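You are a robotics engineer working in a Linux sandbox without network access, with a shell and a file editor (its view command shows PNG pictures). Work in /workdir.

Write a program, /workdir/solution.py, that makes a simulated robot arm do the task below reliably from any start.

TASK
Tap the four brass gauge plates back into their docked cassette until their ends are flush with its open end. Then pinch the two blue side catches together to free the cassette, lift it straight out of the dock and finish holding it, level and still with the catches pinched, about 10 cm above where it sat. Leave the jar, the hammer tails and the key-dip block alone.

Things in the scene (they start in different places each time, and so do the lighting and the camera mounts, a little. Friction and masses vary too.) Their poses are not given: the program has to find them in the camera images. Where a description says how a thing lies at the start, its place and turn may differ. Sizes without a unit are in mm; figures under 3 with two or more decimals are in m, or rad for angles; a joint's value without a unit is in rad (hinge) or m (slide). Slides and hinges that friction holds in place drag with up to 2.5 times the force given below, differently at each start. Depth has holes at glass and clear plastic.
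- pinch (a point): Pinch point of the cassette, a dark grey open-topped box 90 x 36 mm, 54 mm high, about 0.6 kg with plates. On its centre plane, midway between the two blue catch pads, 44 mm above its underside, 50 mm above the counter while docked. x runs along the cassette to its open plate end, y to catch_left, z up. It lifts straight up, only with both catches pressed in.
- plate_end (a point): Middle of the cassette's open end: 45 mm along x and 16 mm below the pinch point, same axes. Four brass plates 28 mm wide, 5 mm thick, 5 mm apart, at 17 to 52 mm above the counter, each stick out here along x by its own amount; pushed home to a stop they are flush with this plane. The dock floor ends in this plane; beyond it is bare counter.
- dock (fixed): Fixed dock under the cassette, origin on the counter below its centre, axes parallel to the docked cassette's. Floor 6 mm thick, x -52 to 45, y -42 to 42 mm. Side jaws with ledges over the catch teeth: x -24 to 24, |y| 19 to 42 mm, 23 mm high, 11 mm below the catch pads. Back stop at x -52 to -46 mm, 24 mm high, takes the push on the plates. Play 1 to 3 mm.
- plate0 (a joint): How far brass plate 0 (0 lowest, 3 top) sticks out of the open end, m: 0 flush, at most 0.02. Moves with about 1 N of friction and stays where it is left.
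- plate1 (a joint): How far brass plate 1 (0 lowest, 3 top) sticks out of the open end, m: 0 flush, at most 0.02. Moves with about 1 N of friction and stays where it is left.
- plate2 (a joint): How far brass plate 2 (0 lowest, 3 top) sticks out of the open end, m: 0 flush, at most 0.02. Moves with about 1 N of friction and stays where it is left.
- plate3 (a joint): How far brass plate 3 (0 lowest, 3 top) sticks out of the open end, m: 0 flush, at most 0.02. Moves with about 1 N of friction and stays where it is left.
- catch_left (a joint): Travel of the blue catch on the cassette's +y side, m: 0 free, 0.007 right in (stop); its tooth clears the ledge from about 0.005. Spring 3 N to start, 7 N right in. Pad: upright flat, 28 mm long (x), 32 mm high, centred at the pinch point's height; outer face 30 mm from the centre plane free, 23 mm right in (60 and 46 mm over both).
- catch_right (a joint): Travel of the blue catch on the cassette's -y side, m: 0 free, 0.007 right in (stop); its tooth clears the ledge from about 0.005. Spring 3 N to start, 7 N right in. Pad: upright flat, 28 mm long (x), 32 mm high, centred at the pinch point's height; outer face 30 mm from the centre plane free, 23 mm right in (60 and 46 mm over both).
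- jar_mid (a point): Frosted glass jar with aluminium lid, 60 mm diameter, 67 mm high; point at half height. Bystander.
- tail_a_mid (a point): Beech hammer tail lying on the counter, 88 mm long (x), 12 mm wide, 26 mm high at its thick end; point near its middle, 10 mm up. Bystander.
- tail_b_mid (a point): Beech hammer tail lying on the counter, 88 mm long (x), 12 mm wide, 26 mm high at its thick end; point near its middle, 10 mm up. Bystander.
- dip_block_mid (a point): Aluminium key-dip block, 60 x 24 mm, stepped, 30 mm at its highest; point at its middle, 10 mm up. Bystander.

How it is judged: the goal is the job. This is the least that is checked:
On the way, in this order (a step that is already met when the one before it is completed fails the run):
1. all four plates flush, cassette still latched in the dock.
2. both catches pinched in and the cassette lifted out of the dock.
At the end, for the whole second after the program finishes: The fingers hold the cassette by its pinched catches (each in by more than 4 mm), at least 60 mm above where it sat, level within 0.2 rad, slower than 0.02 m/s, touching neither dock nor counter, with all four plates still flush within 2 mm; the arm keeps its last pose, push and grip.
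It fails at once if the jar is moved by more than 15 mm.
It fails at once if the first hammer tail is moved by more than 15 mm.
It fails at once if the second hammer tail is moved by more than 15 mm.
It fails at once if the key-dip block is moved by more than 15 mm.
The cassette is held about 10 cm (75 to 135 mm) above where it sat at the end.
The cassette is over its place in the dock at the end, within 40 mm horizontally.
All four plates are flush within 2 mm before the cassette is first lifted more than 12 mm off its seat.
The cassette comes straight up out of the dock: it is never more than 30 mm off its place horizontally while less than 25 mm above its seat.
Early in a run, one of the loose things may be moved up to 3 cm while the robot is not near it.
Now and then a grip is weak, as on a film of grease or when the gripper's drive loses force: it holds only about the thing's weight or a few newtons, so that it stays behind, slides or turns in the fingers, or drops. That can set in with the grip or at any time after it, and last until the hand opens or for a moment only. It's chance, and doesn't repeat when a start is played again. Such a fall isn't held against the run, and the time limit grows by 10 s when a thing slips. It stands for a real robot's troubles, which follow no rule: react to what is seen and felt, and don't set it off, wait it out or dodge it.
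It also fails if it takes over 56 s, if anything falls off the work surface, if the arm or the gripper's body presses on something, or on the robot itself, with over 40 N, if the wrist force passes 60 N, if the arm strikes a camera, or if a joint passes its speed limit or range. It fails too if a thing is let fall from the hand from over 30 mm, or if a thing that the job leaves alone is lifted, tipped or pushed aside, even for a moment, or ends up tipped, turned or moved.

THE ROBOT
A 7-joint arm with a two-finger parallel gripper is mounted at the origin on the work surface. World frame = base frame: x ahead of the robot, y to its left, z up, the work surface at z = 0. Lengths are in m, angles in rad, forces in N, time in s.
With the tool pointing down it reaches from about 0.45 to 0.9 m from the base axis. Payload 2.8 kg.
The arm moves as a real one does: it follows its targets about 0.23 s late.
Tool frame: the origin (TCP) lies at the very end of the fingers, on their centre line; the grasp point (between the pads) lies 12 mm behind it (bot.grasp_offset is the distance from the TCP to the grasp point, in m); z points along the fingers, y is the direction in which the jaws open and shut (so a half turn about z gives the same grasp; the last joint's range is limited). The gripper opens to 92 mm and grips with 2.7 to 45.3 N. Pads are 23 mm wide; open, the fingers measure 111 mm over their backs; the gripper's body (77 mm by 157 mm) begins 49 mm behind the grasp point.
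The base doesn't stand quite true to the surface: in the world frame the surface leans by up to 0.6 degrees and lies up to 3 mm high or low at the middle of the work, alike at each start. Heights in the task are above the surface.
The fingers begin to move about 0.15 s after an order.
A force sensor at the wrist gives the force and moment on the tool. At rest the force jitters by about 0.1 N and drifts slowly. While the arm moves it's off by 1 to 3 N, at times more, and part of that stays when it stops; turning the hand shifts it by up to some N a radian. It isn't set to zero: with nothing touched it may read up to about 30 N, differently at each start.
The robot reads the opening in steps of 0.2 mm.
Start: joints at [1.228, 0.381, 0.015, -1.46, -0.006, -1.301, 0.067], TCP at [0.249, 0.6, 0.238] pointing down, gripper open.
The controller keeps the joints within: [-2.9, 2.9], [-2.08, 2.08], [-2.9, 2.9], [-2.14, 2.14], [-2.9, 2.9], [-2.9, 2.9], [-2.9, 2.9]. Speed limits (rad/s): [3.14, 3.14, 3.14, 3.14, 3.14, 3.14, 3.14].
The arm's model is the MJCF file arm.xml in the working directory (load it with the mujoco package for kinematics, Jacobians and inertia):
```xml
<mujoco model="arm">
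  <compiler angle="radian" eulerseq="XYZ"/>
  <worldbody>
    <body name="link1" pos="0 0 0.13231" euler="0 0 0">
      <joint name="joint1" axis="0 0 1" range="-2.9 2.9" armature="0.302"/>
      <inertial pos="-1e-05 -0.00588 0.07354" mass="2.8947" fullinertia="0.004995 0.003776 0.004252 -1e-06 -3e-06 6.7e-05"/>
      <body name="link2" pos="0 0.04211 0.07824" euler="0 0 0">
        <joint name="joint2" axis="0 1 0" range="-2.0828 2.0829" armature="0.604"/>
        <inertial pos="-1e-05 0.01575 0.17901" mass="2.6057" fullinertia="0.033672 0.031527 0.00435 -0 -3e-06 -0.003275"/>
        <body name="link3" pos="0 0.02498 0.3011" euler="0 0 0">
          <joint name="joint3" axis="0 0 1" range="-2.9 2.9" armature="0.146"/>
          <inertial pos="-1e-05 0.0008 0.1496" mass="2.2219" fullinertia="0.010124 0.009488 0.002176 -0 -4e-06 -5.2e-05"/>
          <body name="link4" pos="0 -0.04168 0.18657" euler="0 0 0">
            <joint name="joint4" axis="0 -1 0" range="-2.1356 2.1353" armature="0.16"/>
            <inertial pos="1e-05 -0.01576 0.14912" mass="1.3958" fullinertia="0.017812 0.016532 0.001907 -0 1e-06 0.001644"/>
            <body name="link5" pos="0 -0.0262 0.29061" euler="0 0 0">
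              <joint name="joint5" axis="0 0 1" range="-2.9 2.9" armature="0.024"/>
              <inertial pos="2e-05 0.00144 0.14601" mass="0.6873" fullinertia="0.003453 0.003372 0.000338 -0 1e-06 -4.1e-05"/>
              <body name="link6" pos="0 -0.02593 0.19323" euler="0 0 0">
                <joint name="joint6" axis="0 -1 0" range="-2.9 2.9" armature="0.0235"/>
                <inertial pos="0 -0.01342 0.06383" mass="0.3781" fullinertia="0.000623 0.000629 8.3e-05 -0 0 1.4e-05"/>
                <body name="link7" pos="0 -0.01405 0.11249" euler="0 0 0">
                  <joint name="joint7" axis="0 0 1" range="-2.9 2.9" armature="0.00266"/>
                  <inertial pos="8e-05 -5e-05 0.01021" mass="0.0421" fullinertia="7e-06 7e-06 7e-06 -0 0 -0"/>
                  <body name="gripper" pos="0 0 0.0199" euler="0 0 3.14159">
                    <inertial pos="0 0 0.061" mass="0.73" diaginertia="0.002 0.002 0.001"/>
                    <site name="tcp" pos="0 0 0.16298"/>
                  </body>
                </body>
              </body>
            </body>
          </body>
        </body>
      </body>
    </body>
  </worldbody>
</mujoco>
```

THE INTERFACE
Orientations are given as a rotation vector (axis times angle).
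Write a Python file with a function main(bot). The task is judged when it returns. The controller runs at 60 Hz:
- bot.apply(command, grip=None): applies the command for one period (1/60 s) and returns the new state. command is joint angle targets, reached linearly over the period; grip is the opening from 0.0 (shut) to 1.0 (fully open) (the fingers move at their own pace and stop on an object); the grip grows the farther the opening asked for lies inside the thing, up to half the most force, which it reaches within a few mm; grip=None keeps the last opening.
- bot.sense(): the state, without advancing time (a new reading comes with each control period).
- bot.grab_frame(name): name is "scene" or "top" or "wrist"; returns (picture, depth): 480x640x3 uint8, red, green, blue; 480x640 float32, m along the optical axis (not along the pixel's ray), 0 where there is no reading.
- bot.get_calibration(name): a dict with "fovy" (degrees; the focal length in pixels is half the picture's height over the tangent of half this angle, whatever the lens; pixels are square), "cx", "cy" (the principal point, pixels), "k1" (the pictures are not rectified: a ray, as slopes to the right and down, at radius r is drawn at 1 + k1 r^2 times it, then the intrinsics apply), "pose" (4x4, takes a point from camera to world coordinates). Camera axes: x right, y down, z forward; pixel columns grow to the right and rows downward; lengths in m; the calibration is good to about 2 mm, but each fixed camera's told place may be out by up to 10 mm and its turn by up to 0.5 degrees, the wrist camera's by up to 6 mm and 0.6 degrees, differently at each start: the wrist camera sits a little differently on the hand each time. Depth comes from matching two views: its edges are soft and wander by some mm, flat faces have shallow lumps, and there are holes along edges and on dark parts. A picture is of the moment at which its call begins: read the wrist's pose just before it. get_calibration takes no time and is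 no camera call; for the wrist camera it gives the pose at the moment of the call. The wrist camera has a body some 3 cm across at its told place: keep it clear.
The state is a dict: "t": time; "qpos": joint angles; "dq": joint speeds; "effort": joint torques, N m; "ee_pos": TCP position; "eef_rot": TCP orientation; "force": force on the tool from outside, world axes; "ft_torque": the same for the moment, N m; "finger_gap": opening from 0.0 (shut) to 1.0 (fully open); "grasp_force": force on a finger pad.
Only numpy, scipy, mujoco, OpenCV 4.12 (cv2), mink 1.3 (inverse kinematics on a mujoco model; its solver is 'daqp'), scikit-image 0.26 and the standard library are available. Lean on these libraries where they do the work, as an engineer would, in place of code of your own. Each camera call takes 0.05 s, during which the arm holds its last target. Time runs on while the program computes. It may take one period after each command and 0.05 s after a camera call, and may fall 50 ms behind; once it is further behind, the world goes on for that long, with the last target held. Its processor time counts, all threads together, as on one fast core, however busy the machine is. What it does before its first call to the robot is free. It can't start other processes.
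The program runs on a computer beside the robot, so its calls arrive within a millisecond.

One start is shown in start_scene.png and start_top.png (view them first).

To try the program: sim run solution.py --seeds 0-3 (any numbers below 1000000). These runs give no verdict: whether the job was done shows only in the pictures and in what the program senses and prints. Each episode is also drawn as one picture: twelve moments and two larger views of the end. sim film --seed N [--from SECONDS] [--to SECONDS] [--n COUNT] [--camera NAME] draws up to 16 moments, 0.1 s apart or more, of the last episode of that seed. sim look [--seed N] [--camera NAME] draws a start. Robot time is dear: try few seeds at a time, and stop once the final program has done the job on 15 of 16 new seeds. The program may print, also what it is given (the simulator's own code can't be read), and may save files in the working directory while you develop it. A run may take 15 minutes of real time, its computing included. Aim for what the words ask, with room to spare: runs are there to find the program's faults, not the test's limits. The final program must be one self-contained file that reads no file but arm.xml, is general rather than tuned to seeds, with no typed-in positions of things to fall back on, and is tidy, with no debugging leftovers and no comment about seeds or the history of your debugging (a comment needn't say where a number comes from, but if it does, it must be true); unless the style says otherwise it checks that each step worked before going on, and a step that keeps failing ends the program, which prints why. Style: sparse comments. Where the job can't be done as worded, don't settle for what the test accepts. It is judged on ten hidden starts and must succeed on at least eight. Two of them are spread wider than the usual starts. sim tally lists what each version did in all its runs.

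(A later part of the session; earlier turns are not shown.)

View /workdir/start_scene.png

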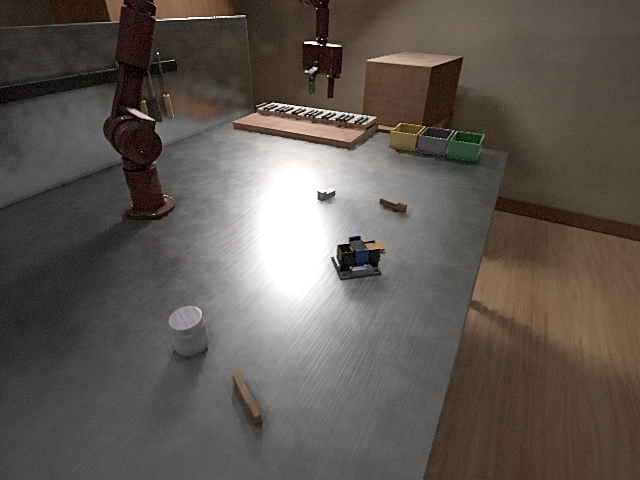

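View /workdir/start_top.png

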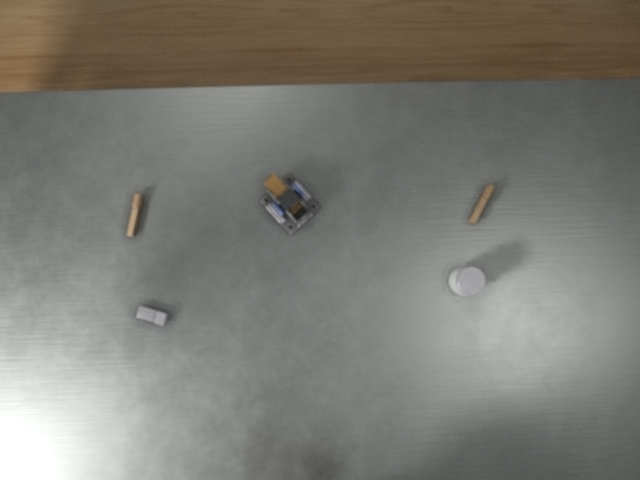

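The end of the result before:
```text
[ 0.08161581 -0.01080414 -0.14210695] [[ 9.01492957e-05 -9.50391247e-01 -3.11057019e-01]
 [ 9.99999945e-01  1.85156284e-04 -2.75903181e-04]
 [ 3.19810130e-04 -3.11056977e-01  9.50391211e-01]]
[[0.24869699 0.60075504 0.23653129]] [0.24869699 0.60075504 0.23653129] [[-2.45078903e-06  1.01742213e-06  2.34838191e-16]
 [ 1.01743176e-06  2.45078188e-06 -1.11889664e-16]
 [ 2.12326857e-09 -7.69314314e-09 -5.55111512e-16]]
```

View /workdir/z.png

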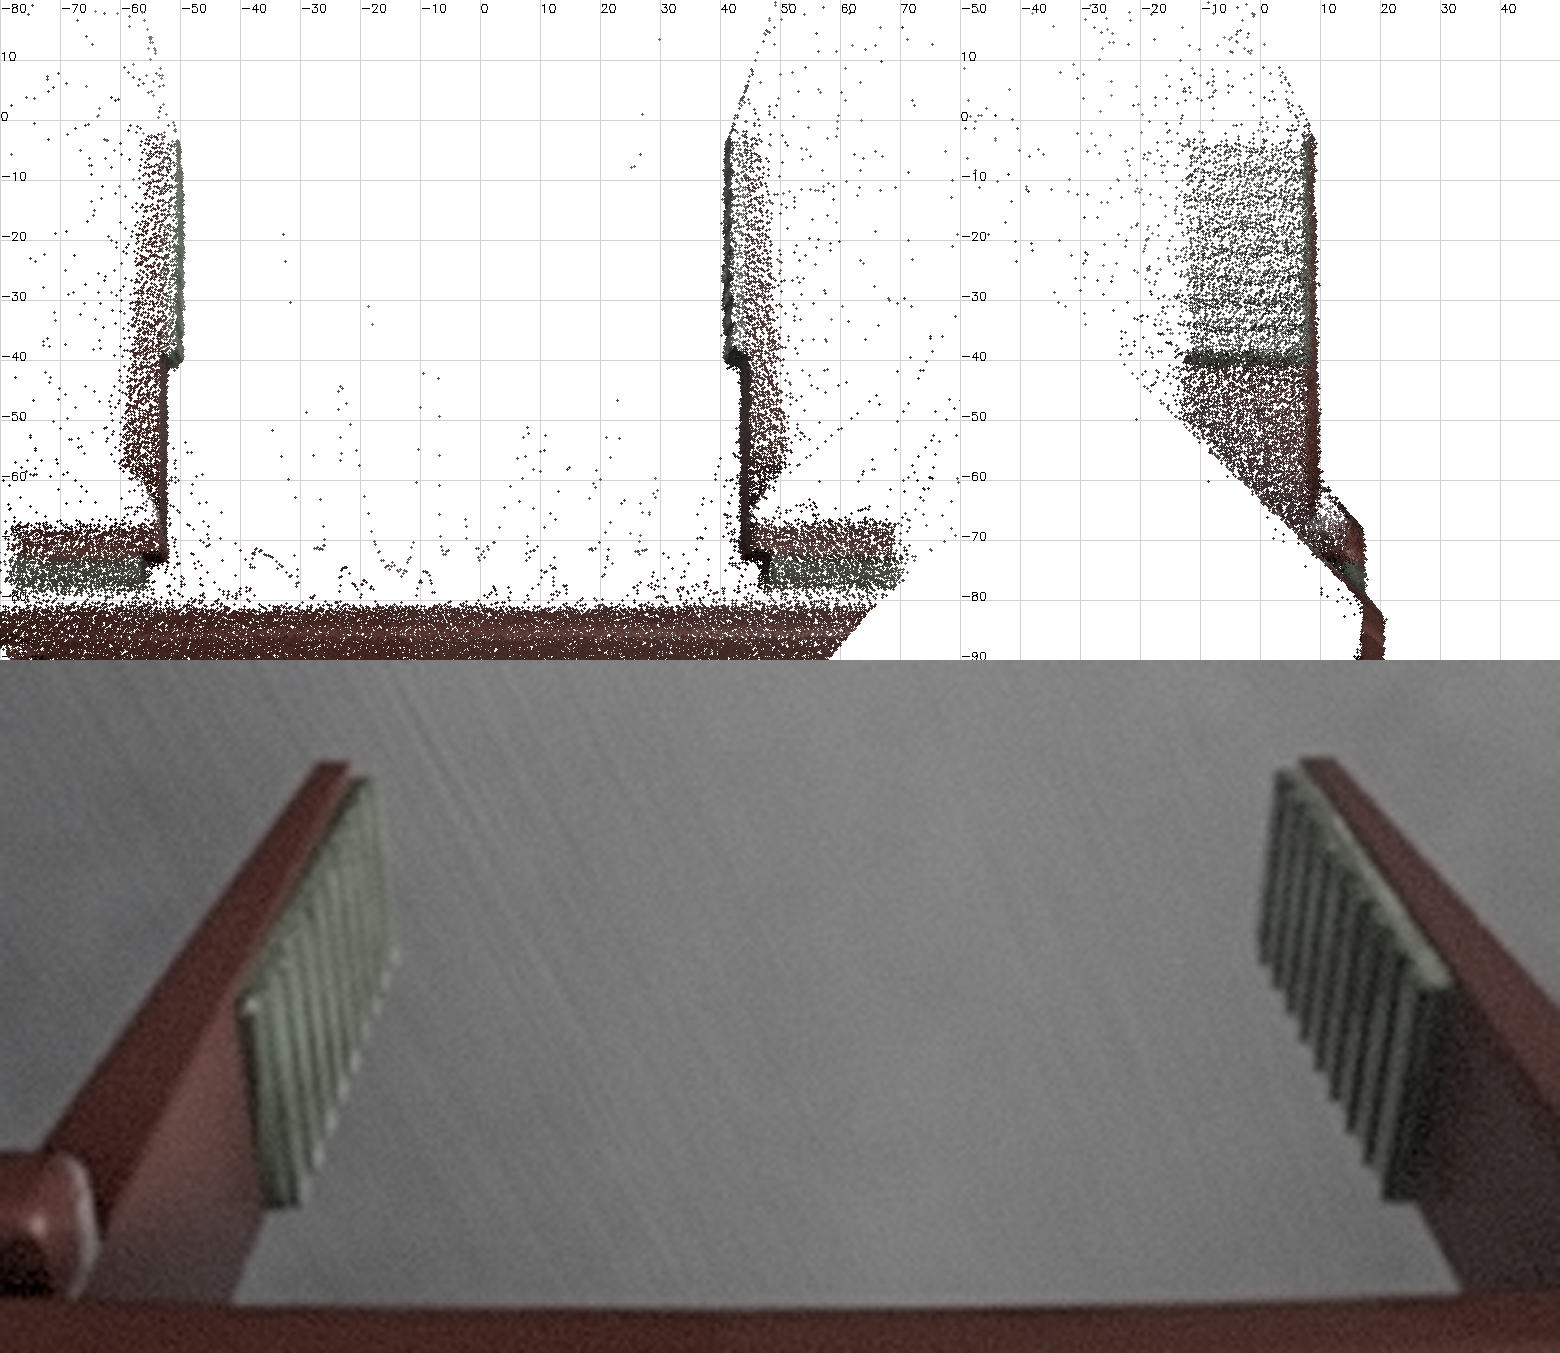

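```bash
cd /workdir; cat > dev/base.txt <<'E'
import cv2
import mink
import mujoco
import numpy as np
from scipy import ndimage
from scipy.optimize import least_squares
from scipy.spatial.transform import Rotation, Slerp

cv2.setNumThreads(1)
DT = 1 / 60
MM = 1e-3

def pose(rot=np.eye(3), pos=(0, 0, 0)):
    T = np.eye(4)
    T[:3, :3], T[:3, 3] = rot, pos
    return T
def turn(axis, angle):
    return Rotation.from_euler(axis, angle).as_matrix()
def move(T, points):
    return points @ T[:3, :3].T + T[:3, 3]
DOWN = np.diag([1.0, -1.0, -1.0])

class Arm:
    def __init__(self, bot, model):
        self.bot = bot
        self.config = mink.Configuration(model)
        self.task = mink.FrameTask("tcp", "site", 1.0, 0.5)
        self.posture = mink.PostureTask(model, np.array([0, 0, 2e-3, 0, 0, 0, 0]))
        self.posture.set_target(np.zeros(7))
        self.limits = [mink.ConfigurationLimit(model)]
        self.state = bot.sense()
        self.q = self.state["qpos"].copy()
        self.goal = self.tcp()
        self.grip = 1.0
    def tcp(self):
        s = self.bot.sense()
        return pose(Rotation.from_rotvec(s["eef_rot"]).as_matrix(), s["ee_pos"])
    def command(self, T):
        self.config.update(self.q)
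        self.task.set_target(mink.SE3.from_matrix(T))
        for _ in range(2):
            v = mink.solve_ik(self.config, [self.task, self.posture], 1.0, "daqp", 1e-4, limits=self.limits)
            self.config.integrate_inplace(v, 1.0)
        step = self.config.q - self.q
        self.q = self.q + step / max(1, np.abs(step).max() / (2.2 * DT))
        self.goal = T
        self.state = self.bot.apply(self.q, self.grip)
        LOG.append(dict(self.state,goal=T,qc=self.q))
    def wait(self,t):
        for _ in range(round(t/DT)): self.command(self.goal)
    def go(self, T, speed=0.25):
        A = self.goal
        rots = Rotation.from_matrix([A[:3, :3], T[:3, :3]])
        slerp = Slerp([0, 1], rots)
        dur = max(np.linalg.norm(T[:3, 3] - A[:3, 3]) / speed, (rots[0].inv() * rots[1]).magnitude() / 0.8, 0.4)
        for u in np.linspace(0, 1, int(dur / DT) + 1)[1:]:
            w = u ** 3 * (10 - 15 * u + 6 * u * u)
            self.command(pose(slerp(w).as_matrix(), A[:3, 3] + w * (T[:3, 3] - A[:3, 3])))
LOG=[]
E
cat dev/base.txt > dev/probe1.py; cat >> dev/probe1.py <<'E'
import pickle
MODEL=mujoco.MjModel.from_xml_path('arm.xml')
def cloud(c,d):
  f=240/np.tan(np.radians(c['fovy'])/2)
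  v,u=np.mgrid[:480,:640]
  x=(u-c['cx'])/f;y=(v-c['cy'])/f
  a,b=x,y
  for i in range(3):
    s=1+c['k1']*(a*a+b*b);a,b=x/s,y/s
  return np.stack([a*d,b*d,d],-1)@c['pose'][:3,:3].T+c['pose'][:3,3]
def main(bot):
    arm=Arm(bot,MODEL); out=[]
    def snap(n):
        s=bot.sense();c=bot.get_calibration(n);im,d=bot.grab_frame(n);out.append((n,s,c,im,d));return c,im,d
    c,im,d=snap('top');snap('scene');snap('wrist')
    P=cloud(c,d);i=im.astype(float)
    blue=(i[...,2]>i[...,0]*1.3)&(i[...,2]-i[...,0]>20)&(d>0)&(P[...,2]>0)
    p=np.median(P[blue],0)
    near=(np.linalg.norm(P[...,:2]-p[:2],axis=-1)<.085)&(P[...,2]>.035)&(d>0)
    Q=P[near][:,:2];m=Q.mean(0);ax=np.linalg.svd(Q-m,full_matrices=False)[2][0]
    if ax[0]<0: ax=-ax
    C=pose(turn('z',np.arctan2(ax[1],ax[0])),[*(m-ax*.005),0]);print(C)
    def at(x,y,z,R=np.eye(3)): return C@pose(R@DOWN,[x,y,z])
    arm.go(at(0,0,.16),.3);arm.wait(1);snap('wrist')
    arm.go(at(0,0,.09));arm.wait(1);snap('wrist')
    arm.go(at(0.0,0,.11,turn('y',.5)));arm.wait(1);snap('wrist')
    arm.go(at(0.05,0,.10));arm.wait(1);snap('wrist')
    arm.go(at(-0.0,0,.11,turn('z',1.3)@turn('y',.4)));arm.wait(1);snap('wrist')
    arm.go(at(-0.0,0,.11,turn('z',-1.3)@turn('y',.4)));arm.wait(1);snap('wrist')
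    arm.grip=0;arm.wait(1.5);snap('wrist')
    pickle.dump((out,LOG,C),open('dev/p1.pkl','wb'))
E
sim run dev/probe1.py --seeds 2; python -c "
from dev.u import *
o,L,C=pickle.load(open('dev/p1.pkl','rb'))
ims=[x[3][...,::-1] for x in o[3:9]]
cv2.imwrite('z.png',cv2.vconcat([cv2.hconcat(ims[:3]),cv2.hconcat(ims[3:])]))
np.set_printoptions(precision=2,suppress=True,linewidth=200)
for l in L[::12]: print(round(l['t'],2),(l['ee_pos']-l['goal'][:3,3])*1000,(l['qpos']-l['qc'])*1000,l['force'],round(l['finger_gap'],3))
print(L[-1]['qpos'])
"
```

View /workdir/z.png

```text
seed 2: ran (18.32 s)
  peaks (forces smoothed over 0.04 s; joint_speed as a share of its limit): {'wrist_N': 1.07, 'joint_speed': 0.43}
  printed:
    [[ 0.89590262  0.4442505   0.          0.56090516]
     [-0.4442505   0.89590262 -0.         -0.06580576]
     [-0.          0.          1.          0.        ]
     [ 0.          0.          0.          1.        ]]
seed 2 drawn, picture: /workdir/pics/film_2_2.png
1 run
0.17 [0.01 0.01 0.03] [-0.55 -0.12  0.75 -0.07 -0.32 -0.04  0.22] [ -0.7   -6.31 -24.83] 0.999
0.37 [-1.72  3.86  0.52] [-2.94  3.85 10.2   6.96 -4.3  -3.14 -1.81] [ -0.83  -6.45 -24.96] 0.999
0.57 [-10.1   20.96   1.93] [ 10.94  25.66  20.07  40.54  -7.63 -14.76 -18.08] [ -0.55  -5.35 -24.79] 0.999
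0.77 [-21.42  44.11   4.65] [ 34.41  51.55  30.74  80.68  -9.24 -29.26 -41.93] [ -0.7   -6.78 -25.33] 0.999
0.97 [-32.29  69.89   8.26] [ 68.88  72.38  39.42 112.31  -7.36 -39.36 -62.81] [ -1.44  -5.94 -22.71] 0.999
1.17 [-40.92  92.27  11.4 ] [116.53  75.32  43.71 117.36  -2.73 -41.05 -65.67] [ -1.61  -6.71 -24.53] 0.999
1.37 [-45.4  106.43  13.38] [170.3   51.58  41.82  89.93  -0.32 -37.   -49.  ] [ -1.42  -7.08 -27.16] 0.999
1.57 [-45.68 110.2   13.72] [213.46   6.27  29.5   39.36  -3.92 -31.17 -25.62] [ -1.79  -5.44 -24.74] 0.999
1.77 [-42.2  102.78  13.74] [225.92 -39.68   5.43 -12.33  -8.95 -23.84 -16.  ] [  0.14  -8.13 -25.69] 0.999
1.97 [-37.48  82.24  10.41] [198.96 -60.74 -22.1  -48.45  -7.44 -14.85 -23.14] [ -0.82  -5.92 -24.58] 0.999
2.17 [-27.33  57.29   7.8 ] [149.7  -54.42 -38.61 -51.99   0.01  -3.35 -29.96] [ -1.33  -6.2  -24.7 ] 0.999
2.37 [-16.82  30.69   4.64] [ 94.5  -32.91 -43.1  -34.53   8.82   0.21 -25.4 ] [ -1.38  -6.07 -24.67] 0.999
2.57 [-7.78  8.79  2.05] [ 49.2  -11.34 -39.66 -12.68  11.51   0.5  -14.61] [ -0.95  -6.91 -24.32] 0.999
2.77 [-2.36  0.88  0.82] [ 25.11  -0.94 -28.27  -0.99   9.09   0.3   -7.86] [ -0.79  -6.   -25.15] 0.999
2.97 [-0.37  0.28  0.2 ] [ 15.08   1.73 -17.56   1.81   5.85   0.19  -4.55] [ -1.06  -6.58 -24.99] 0.999
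3.17 [ 0.75  0.24 -0.15] [  9.43   3.07 -10.73   3.16   3.54   0.13  -2.74] [ -0.82  -6.58 -24.81] 0.999
3.37 [ 1.1   0.12 -0.23] [ 5.78  3.14 -6.55  3.28  2.13  0.1  -1.68] [ -0.74  -6.7  -24.6 ] 0.999
3.57 [ 0.45  0.04 -0.11] [ 3.47  1.5  -4.02  1.53  1.28  0.08 -1.03] [ -0.78  -6.7  -24.56] 0.999
3.82 [-0.07  0.01 18.94] [  1.6  -18.81  -1.87  19.58   0.48 -38.62  -0.42] [ -1.12  -6.46 -24.  ] 0.999
4.02 [ 0.89 -0.03 46.  ] [  1.57 -53.07  -1.81  39.53   0.45 -88.56  -0.39] [ -0.49  -6.26 -25.26] 0.999
4.22 [-0.04  0.04 12.69] [  0.67 -15.59  -0.78   9.81   0.42 -24.99  -0.25] [ -0.89  -6.35 -25.21] 0.999
4.42 [ 0.22 -0.03  2.95] [ 0.36 -3.71 -0.47  2.17  0.18 -4.85 -0.16] [ -0.99  -6.6  -24.62] 0.999
4.62 [ 0.19 -0.01  0.81] [ 0.26 -1.01 -0.3   0.59  0.1  -0.85 -0.1 ] [ -0.75  -6.5  -24.21] 0.999
4.82 [0.09 0.   0.23] [ 0.17 -0.27 -0.19  0.19  0.06 -0.13 -0.06] [ -0.53  -6.39 -24.56] 0.999
5.02 [0.03 0.   0.06] [ 0.1  -0.06 -0.12  0.07  0.04 -0.01 -0.04] [ -0.66  -6.4  -24.65] 0.999
5.27 [-0.2  -0.06 -2.13] [ 16.69 -19.47  -8.42 -35.01 -18.76  58.86  19.29] [ -0.07  -6.52 -24.25] 0.999
5.47 [ -3.02   2.55 -10.91] [  67.99 -112.3   -29.52 -173.78  -67.17  276.65   56.96] [ -1.75  -6.84 -24.93] 0.999
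5.67 [ -1.22   1.81 -11.17] [  39.79 -104.89  -10.64 -147.06  -51.53  234.46   30.59] [ -0.45  -6.68 -25.59] 0.999
5.87 [-1.34 -0.38 -5.25] [ -2.92 -28.41  13.85 -43.25 -21.27  63.66  11.4 ] [ -0.99  -7.64 -24.9 ] 0.999
6.07 [-1.01 -0.44 -1.91] [ -9.85  -6.9   14.97 -12.08  -9.57  13.67   5.27] [ -1.31  -6.61 -24.63] 0.999
6.27 [-0.37 -0.48 -0.33] [-7.27 -2.65  9.62 -3.77 -4.81  3.03  3.1 ] [ -0.58  -7.09 -24.94] 0.999
6.47 [-0.1  -0.05 -0.01] [-4.05 -1.31  5.8  -1.51 -2.68  0.85  1.92] [ -0.86  -6.71 -24.96] 0.999
6.67 [-0.02  0.09  0.01] [-2.19 -0.68  3.44 -0.73 -1.57  0.33  1.19] [ -1.07  -6.86 -25.05] 0.999
6.92 [-3.22  1.6   0.73] [ -7.08  12.92   6.43  13.01   5.88 -34.08  -0.37] [ -0.93  -6.8  -24.88] 0.999
7.12 [-18.97   9.95   2.16] [ -42.2    85.52   28.14   99.79   50.57 -229.64  -20.91] [  0.16  -6.12 -24.39] 0.999
7.32 [-18.52   9.71   0.91] [ -38.63   76.33   18.44  108.9    66.67 -239.13  -43.24] [ -2.5   -6.92 -24.91] 0.999
7.52 [-4.03  5.62 -0.53] [  5.18  24.86  -9.6   35.85  28.98 -68.98 -18.88] [ -0.14  -5.71 -25.05] 0.999
7.72 [-0.34  0.6  -0.52] [ 10.55   8.78 -14.8   10.92  11.86 -14.39  -7.87] [ -0.89  -6.62 -25.36] 0.999
7.92 [ 0.08  0.18 -0.34] [  7.82   3.54 -10.08   3.75   5.91  -2.84  -4.07] [ -1.1   -6.64 -24.85] 0.999
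8.12 [ 0.06  0.01 -0.08] [ 4.89  1.51 -6.33  1.61  3.34 -0.61 -2.42] [ -0.92  -6.41 -24.51] 0.999
8.32 [ 0.02 -0.07  0.  ] [ 2.96  0.74 -3.94  0.83  2.01 -0.16 -1.5 ] [ -1.    -6.49 -24.73] 0.999
8.57 [ 0.13 -0.11 -0.02] [ 1.74  0.09 -2.64 -0.06  1.72  1.38  2.3 ] [ -0.93  -6.57 -24.75] 0.999
8.77 [ 1.67 -0.95 -0.52] [ 3.45 -3.64 -9.34 -6.69 10.58 20.49 43.62] [ -0.91  -6.76 -25.23] 0.999
8.97 [ 3.87 -2.55 -0.48] [  1.87 -13.1  -18.92 -18.64  29.41  52.45 119.19] [ -0.98  -6.72 -25.09] 0.999
9.17 [ 7.18 -4.44 -1.  ] [ -9.73 -19.21 -22.45 -22.79  52.88  76.54 190.54] [ -0.4   -7.73 -25.42] 0.999
9.37 [ 8.8  -6.55 -1.6 ] [-28.29 -18.76 -17.78 -15.11  70.61  76.37 227.48] [ -0.62  -6.37 -24.63] 0.999
9.57 [ 8.42 -6.4  -1.68] [-40.8  -12.61  -6.98  -0.87  72.46  54.99 218.36] [  0.52  -7.13 -25.21] 0.999
9.77 [ 7.91 -5.02  0.02] [-41.93  -6.67   5.22  10.7   55.09  28.74 163.15] [ -0.47  -7.33 -25.28] 0.999
9.97 [ 5.45 -0.85  1.09] [-32.    -5.16  17.42   8.46  26.33  10.32  89.25] [ -0.72  -7.36 -23.79] 0.999
10.17 [2.81 2.18 1.76] [-17.66  -5.83  20.37   1.57   2.9    1.78  29.1 ] [ -0.41  -6.71 -24.64] 0.999
10.37 [0.85 0.54 0.86] [-11.05  -3.56  14.18  -1.18  -3.84  -0.46   8.55] [ -0.67  -6.78 -24.81] 0.999
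10.57 [-0.67 -2.33  0.01] [-10.14  -1.68   8.51  -2.33  -4.53  -1.12   3.43] [ -0.72  -7.19 -24.99] 0.999
10.77 [-1.38 -1.07 -0.58] [-5.69 -0.88  5.45 -3.01 -2.6  -1.28  1.81] [ -0.29  -6.49 -24.8 ] 0.999
10.97 [-0.77 -0.24 -0.39] [-2.78 -0.52  3.34 -1.86 -1.56 -0.62  1.08] [ -0.48  -6.64 -24.88] 0.999
11.22 [-0.19  0.06 -0.09] [-0.99 -0.25  1.52 -0.59 -0.71 -0.24  0.48] [ -0.57  -6.56 -24.63] 0.999
11.42 [-0.03  0.06 -0.04] [-0.19 -1.46  1.74 -2.4  -3.11  2.3  -5.24] [ -0.52  -6.64 -24.52] 0.999
11.62 [ 0.25  0.23 -0.08] [  2.72  -6.03   3.44  -9.99 -12.79  11.77 -25.83] [ -0.63  -6.31 -25.08] 0.999
11.82 [ 0.23  1.27 -0.04] [  9.5  -12.76   6.11 -21.49 -28.76  24.09 -58.98] [ -0.45  -6.71 -24.32] 0.999
12.02 [ 0.13  0.99 -0.06] [ 16.68 -18.93   8.63 -32.65 -48.68  35.95 -99.54] [ -0.78  -6.59 -24.96] 0.999
12.22 [ 0.07  0.86 -0.17] [  25.79  -21.6    10.95  -38.58  -69.78   41.49 -141.79] [  0.19  -6.8  -24.58] 0.999
12.42 [-0.04  0.82 -0.33] [  35.25  -18.33   12.68  -34.99  -89.13   35.86 -180.5 ] [ -0.94  -6.27 -24.42] 0.999
12.62 [-0.19  0.78 -0.51] [  42.52   -8.42   13.61  -20.26 -103.35   17.49 -210.85] [ -0.71  -7.61 -24.23] 0.999
12.82 [-0.37  0.43 -0.67] [  45.04    6.34   13.34    2.95 -109.24  -10.58 -228.6 ] [ -0.65  -5.53 -24.23] 0.999
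13.02 [ 0.72  0.32 -1.7 ] [  42.94   26.17   11.57   31.92 -105.    -42.69 -231.73] [ -0.76  -6.1  -24.64] 0.999
13.22 [ 0.99  0.14 -1.81] [  36.82   39.17    7.63   52.02  -91.63  -67.48 -218.74] [ -0.9   -6.98 -25.08] 0.999
13.42 [ 0.91 -0.76 -1.7 ] [  29.17   45.13    2.05   61.19  -75.37  -80.44 -195.14] [ -1.18  -6.49 -24.78] 0.999
13.62 [ 0.93 -1.22 -1.49] [  22.41   43.99   -4.8    59.36  -54.52  -79.68 -164.21] [ -0.61  -7.14 -24.23] 0.999
13.82 [ 0.67 -2.75 -1.23] [  18.03   37.19  -13.4    49.36  -34.4   -67.01 -125.64] [ -1.04  -6.77 -24.9 ] 0.999
14.02 [ 0.69 -2.77 -1.07] [ 16.17  27.37 -17.73  35.34 -18.23 -47.07 -82.69] [ -1.42  -7.05 -25.09] 0.999
14.22 [ 0.73 -2.71 -0.97] [ 15.12  17.31 -19.4   21.32  -6.99 -25.87 -42.22] [ -1.2   -6.23 -25.19] 0.999
14.42 [ 0.34 -1.05 -0.54] [ 12.76   7.73 -16.12   8.72   1.24  -9.49 -15.26] [ -0.7   -6.36 -24.84] 0.999
14.62 [ 0.27 -0.03 -0.02] [  8.87   3.   -11.09   3.31   4.33  -3.11  -4.96] [ -0.96  -5.95 -24.6 ] 0.999
14.82 [ 0.1  -0.03  0.04] [ 5.59  1.36 -7.04  1.52  2.88 -1.3  -2.18] [ -0.99  -6.27 -24.96] 0.999
15.02 [ 0.03 -0.02  0.03] [ 3.46  0.73 -4.36  0.81  1.77 -0.68 -1.22] [ -1.01  -6.23 -24.93] 0.999
15.22 [ 0.01 -0.    0.01] [ 2.16  0.43 -2.69  0.47  1.08 -0.39 -0.75] [ -1.01  -6.21 -24.88] 0.999
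15.42 [0.   0.01 0.  ] [ 1.35  0.27 -1.66  0.28  0.65 -0.23 -0.47] [ -0.97  -6.16 -24.87] 0.999
15.67 [ 0.    0.01 -0.  ] [ 0.73  0.14 -0.88  0.15  0.34 -0.12 -0.26] [ -0.91  -6.06 -24.75] 0.939
15.87 [-0.  0. -0.] [ 0.49  0.1  -0.6   0.1   0.23 -0.09 -0.17] [ -1.07  -5.97 -24.79] 0.42
16.07 [-0.02  0.01  0.  ] [ 0.31  0.06 -0.39  0.06  0.15 -0.12 -0.11] [ -1.09  -6.09 -24.66] 0.017
16.27 [ 0. -0. -0.] [ 0.2   0.04 -0.24  0.04  0.09 -0.02 -0.07] [ -1.01  -6.16 -24.75] 0.005
16.47 [-0.  0. -0.] [ 0.12  0.03 -0.15  0.02  0.06 -0.03 -0.05] [ -1.05  -6.18 -24.75] 0.005
16.67 [-0.01  0.    0.  ] [ 0.07  0.01 -0.09  0.01  0.04 -0.04 -0.03] [ -0.99  -6.13 -24.82] 0.005
16.87 [-0.01  0.01  0.  ] [ 0.05  0.01 -0.06  0.01  0.02 -0.05 -0.01] [ -1.03  -6.26 -24.7 ] 0.005
[-0.26  0.37 -0.   -1.79  0.46 -1.06  1.26]
```

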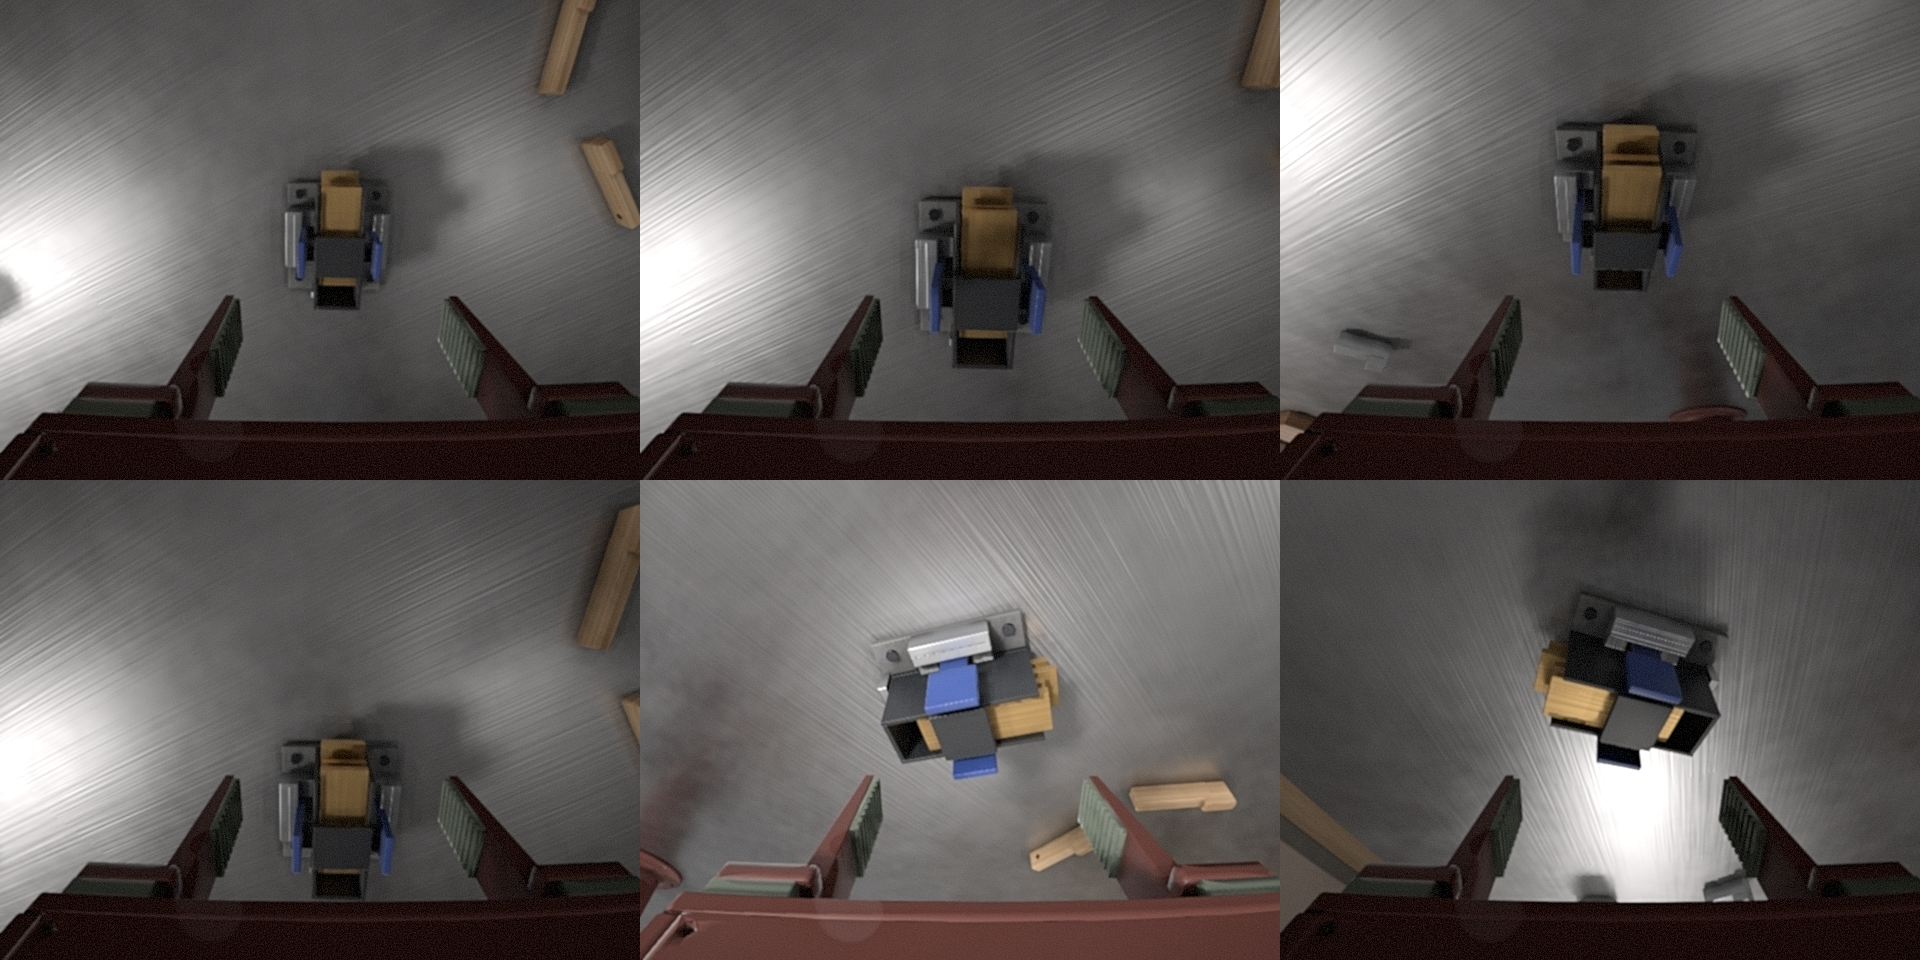

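```bash
cd /workdir; python -c "
from dev.u import *
o,L,C=pickle.load(open('dev/p1.pkl','rb'))
rows=[]
for k in (4,5,7):
  n,s,c,im,d=o[k]
  P=(cloud(c,d)-C[:3,3])@C[:3,:3]
  m=(d>0)&(np.abs(P[...,0])<.08)&(np.abs(P[...,1])<.055)&(P[...,2]<.08)
  Q=P[m];col=np.clip(im[m]*1.5,0,255);i=np.argsort(Q[:,2]);Q=Q[i];col=col[i]
  hc=cv2.applyColorMap(np.clip(Q[:,2]/.07*255,0,255).astype('u1')[:,None],cv2.COLORMAP_TURBO)[:,0,::-1]
  rows.append(cv2.hconcat([scat(Q,hc,0,1,(-70,80),(-50,50),5),scat(Q,col,0,2,(-70,80),(-15,85),5),scat(Q,col,1,2,(-50,50),(-15,85),5)]))
cv2.imwrite('z.png',cv2.vconcat(rows))
e=[cv2.resize(o[k][3][y:y+220,x:x+220,::-1],None,fx=3,fy=3,interpolation=cv2.INTER_CUBIC) for k,y,x in ((4,165,235),(5,100,235),(7,100,220))]
cv2.imwrite('z2.png',(255*(cv2.hconcat(e)/255)**.7).astype('u1'))
"
```

View /workdir/z.png

View /workdir/z2.png

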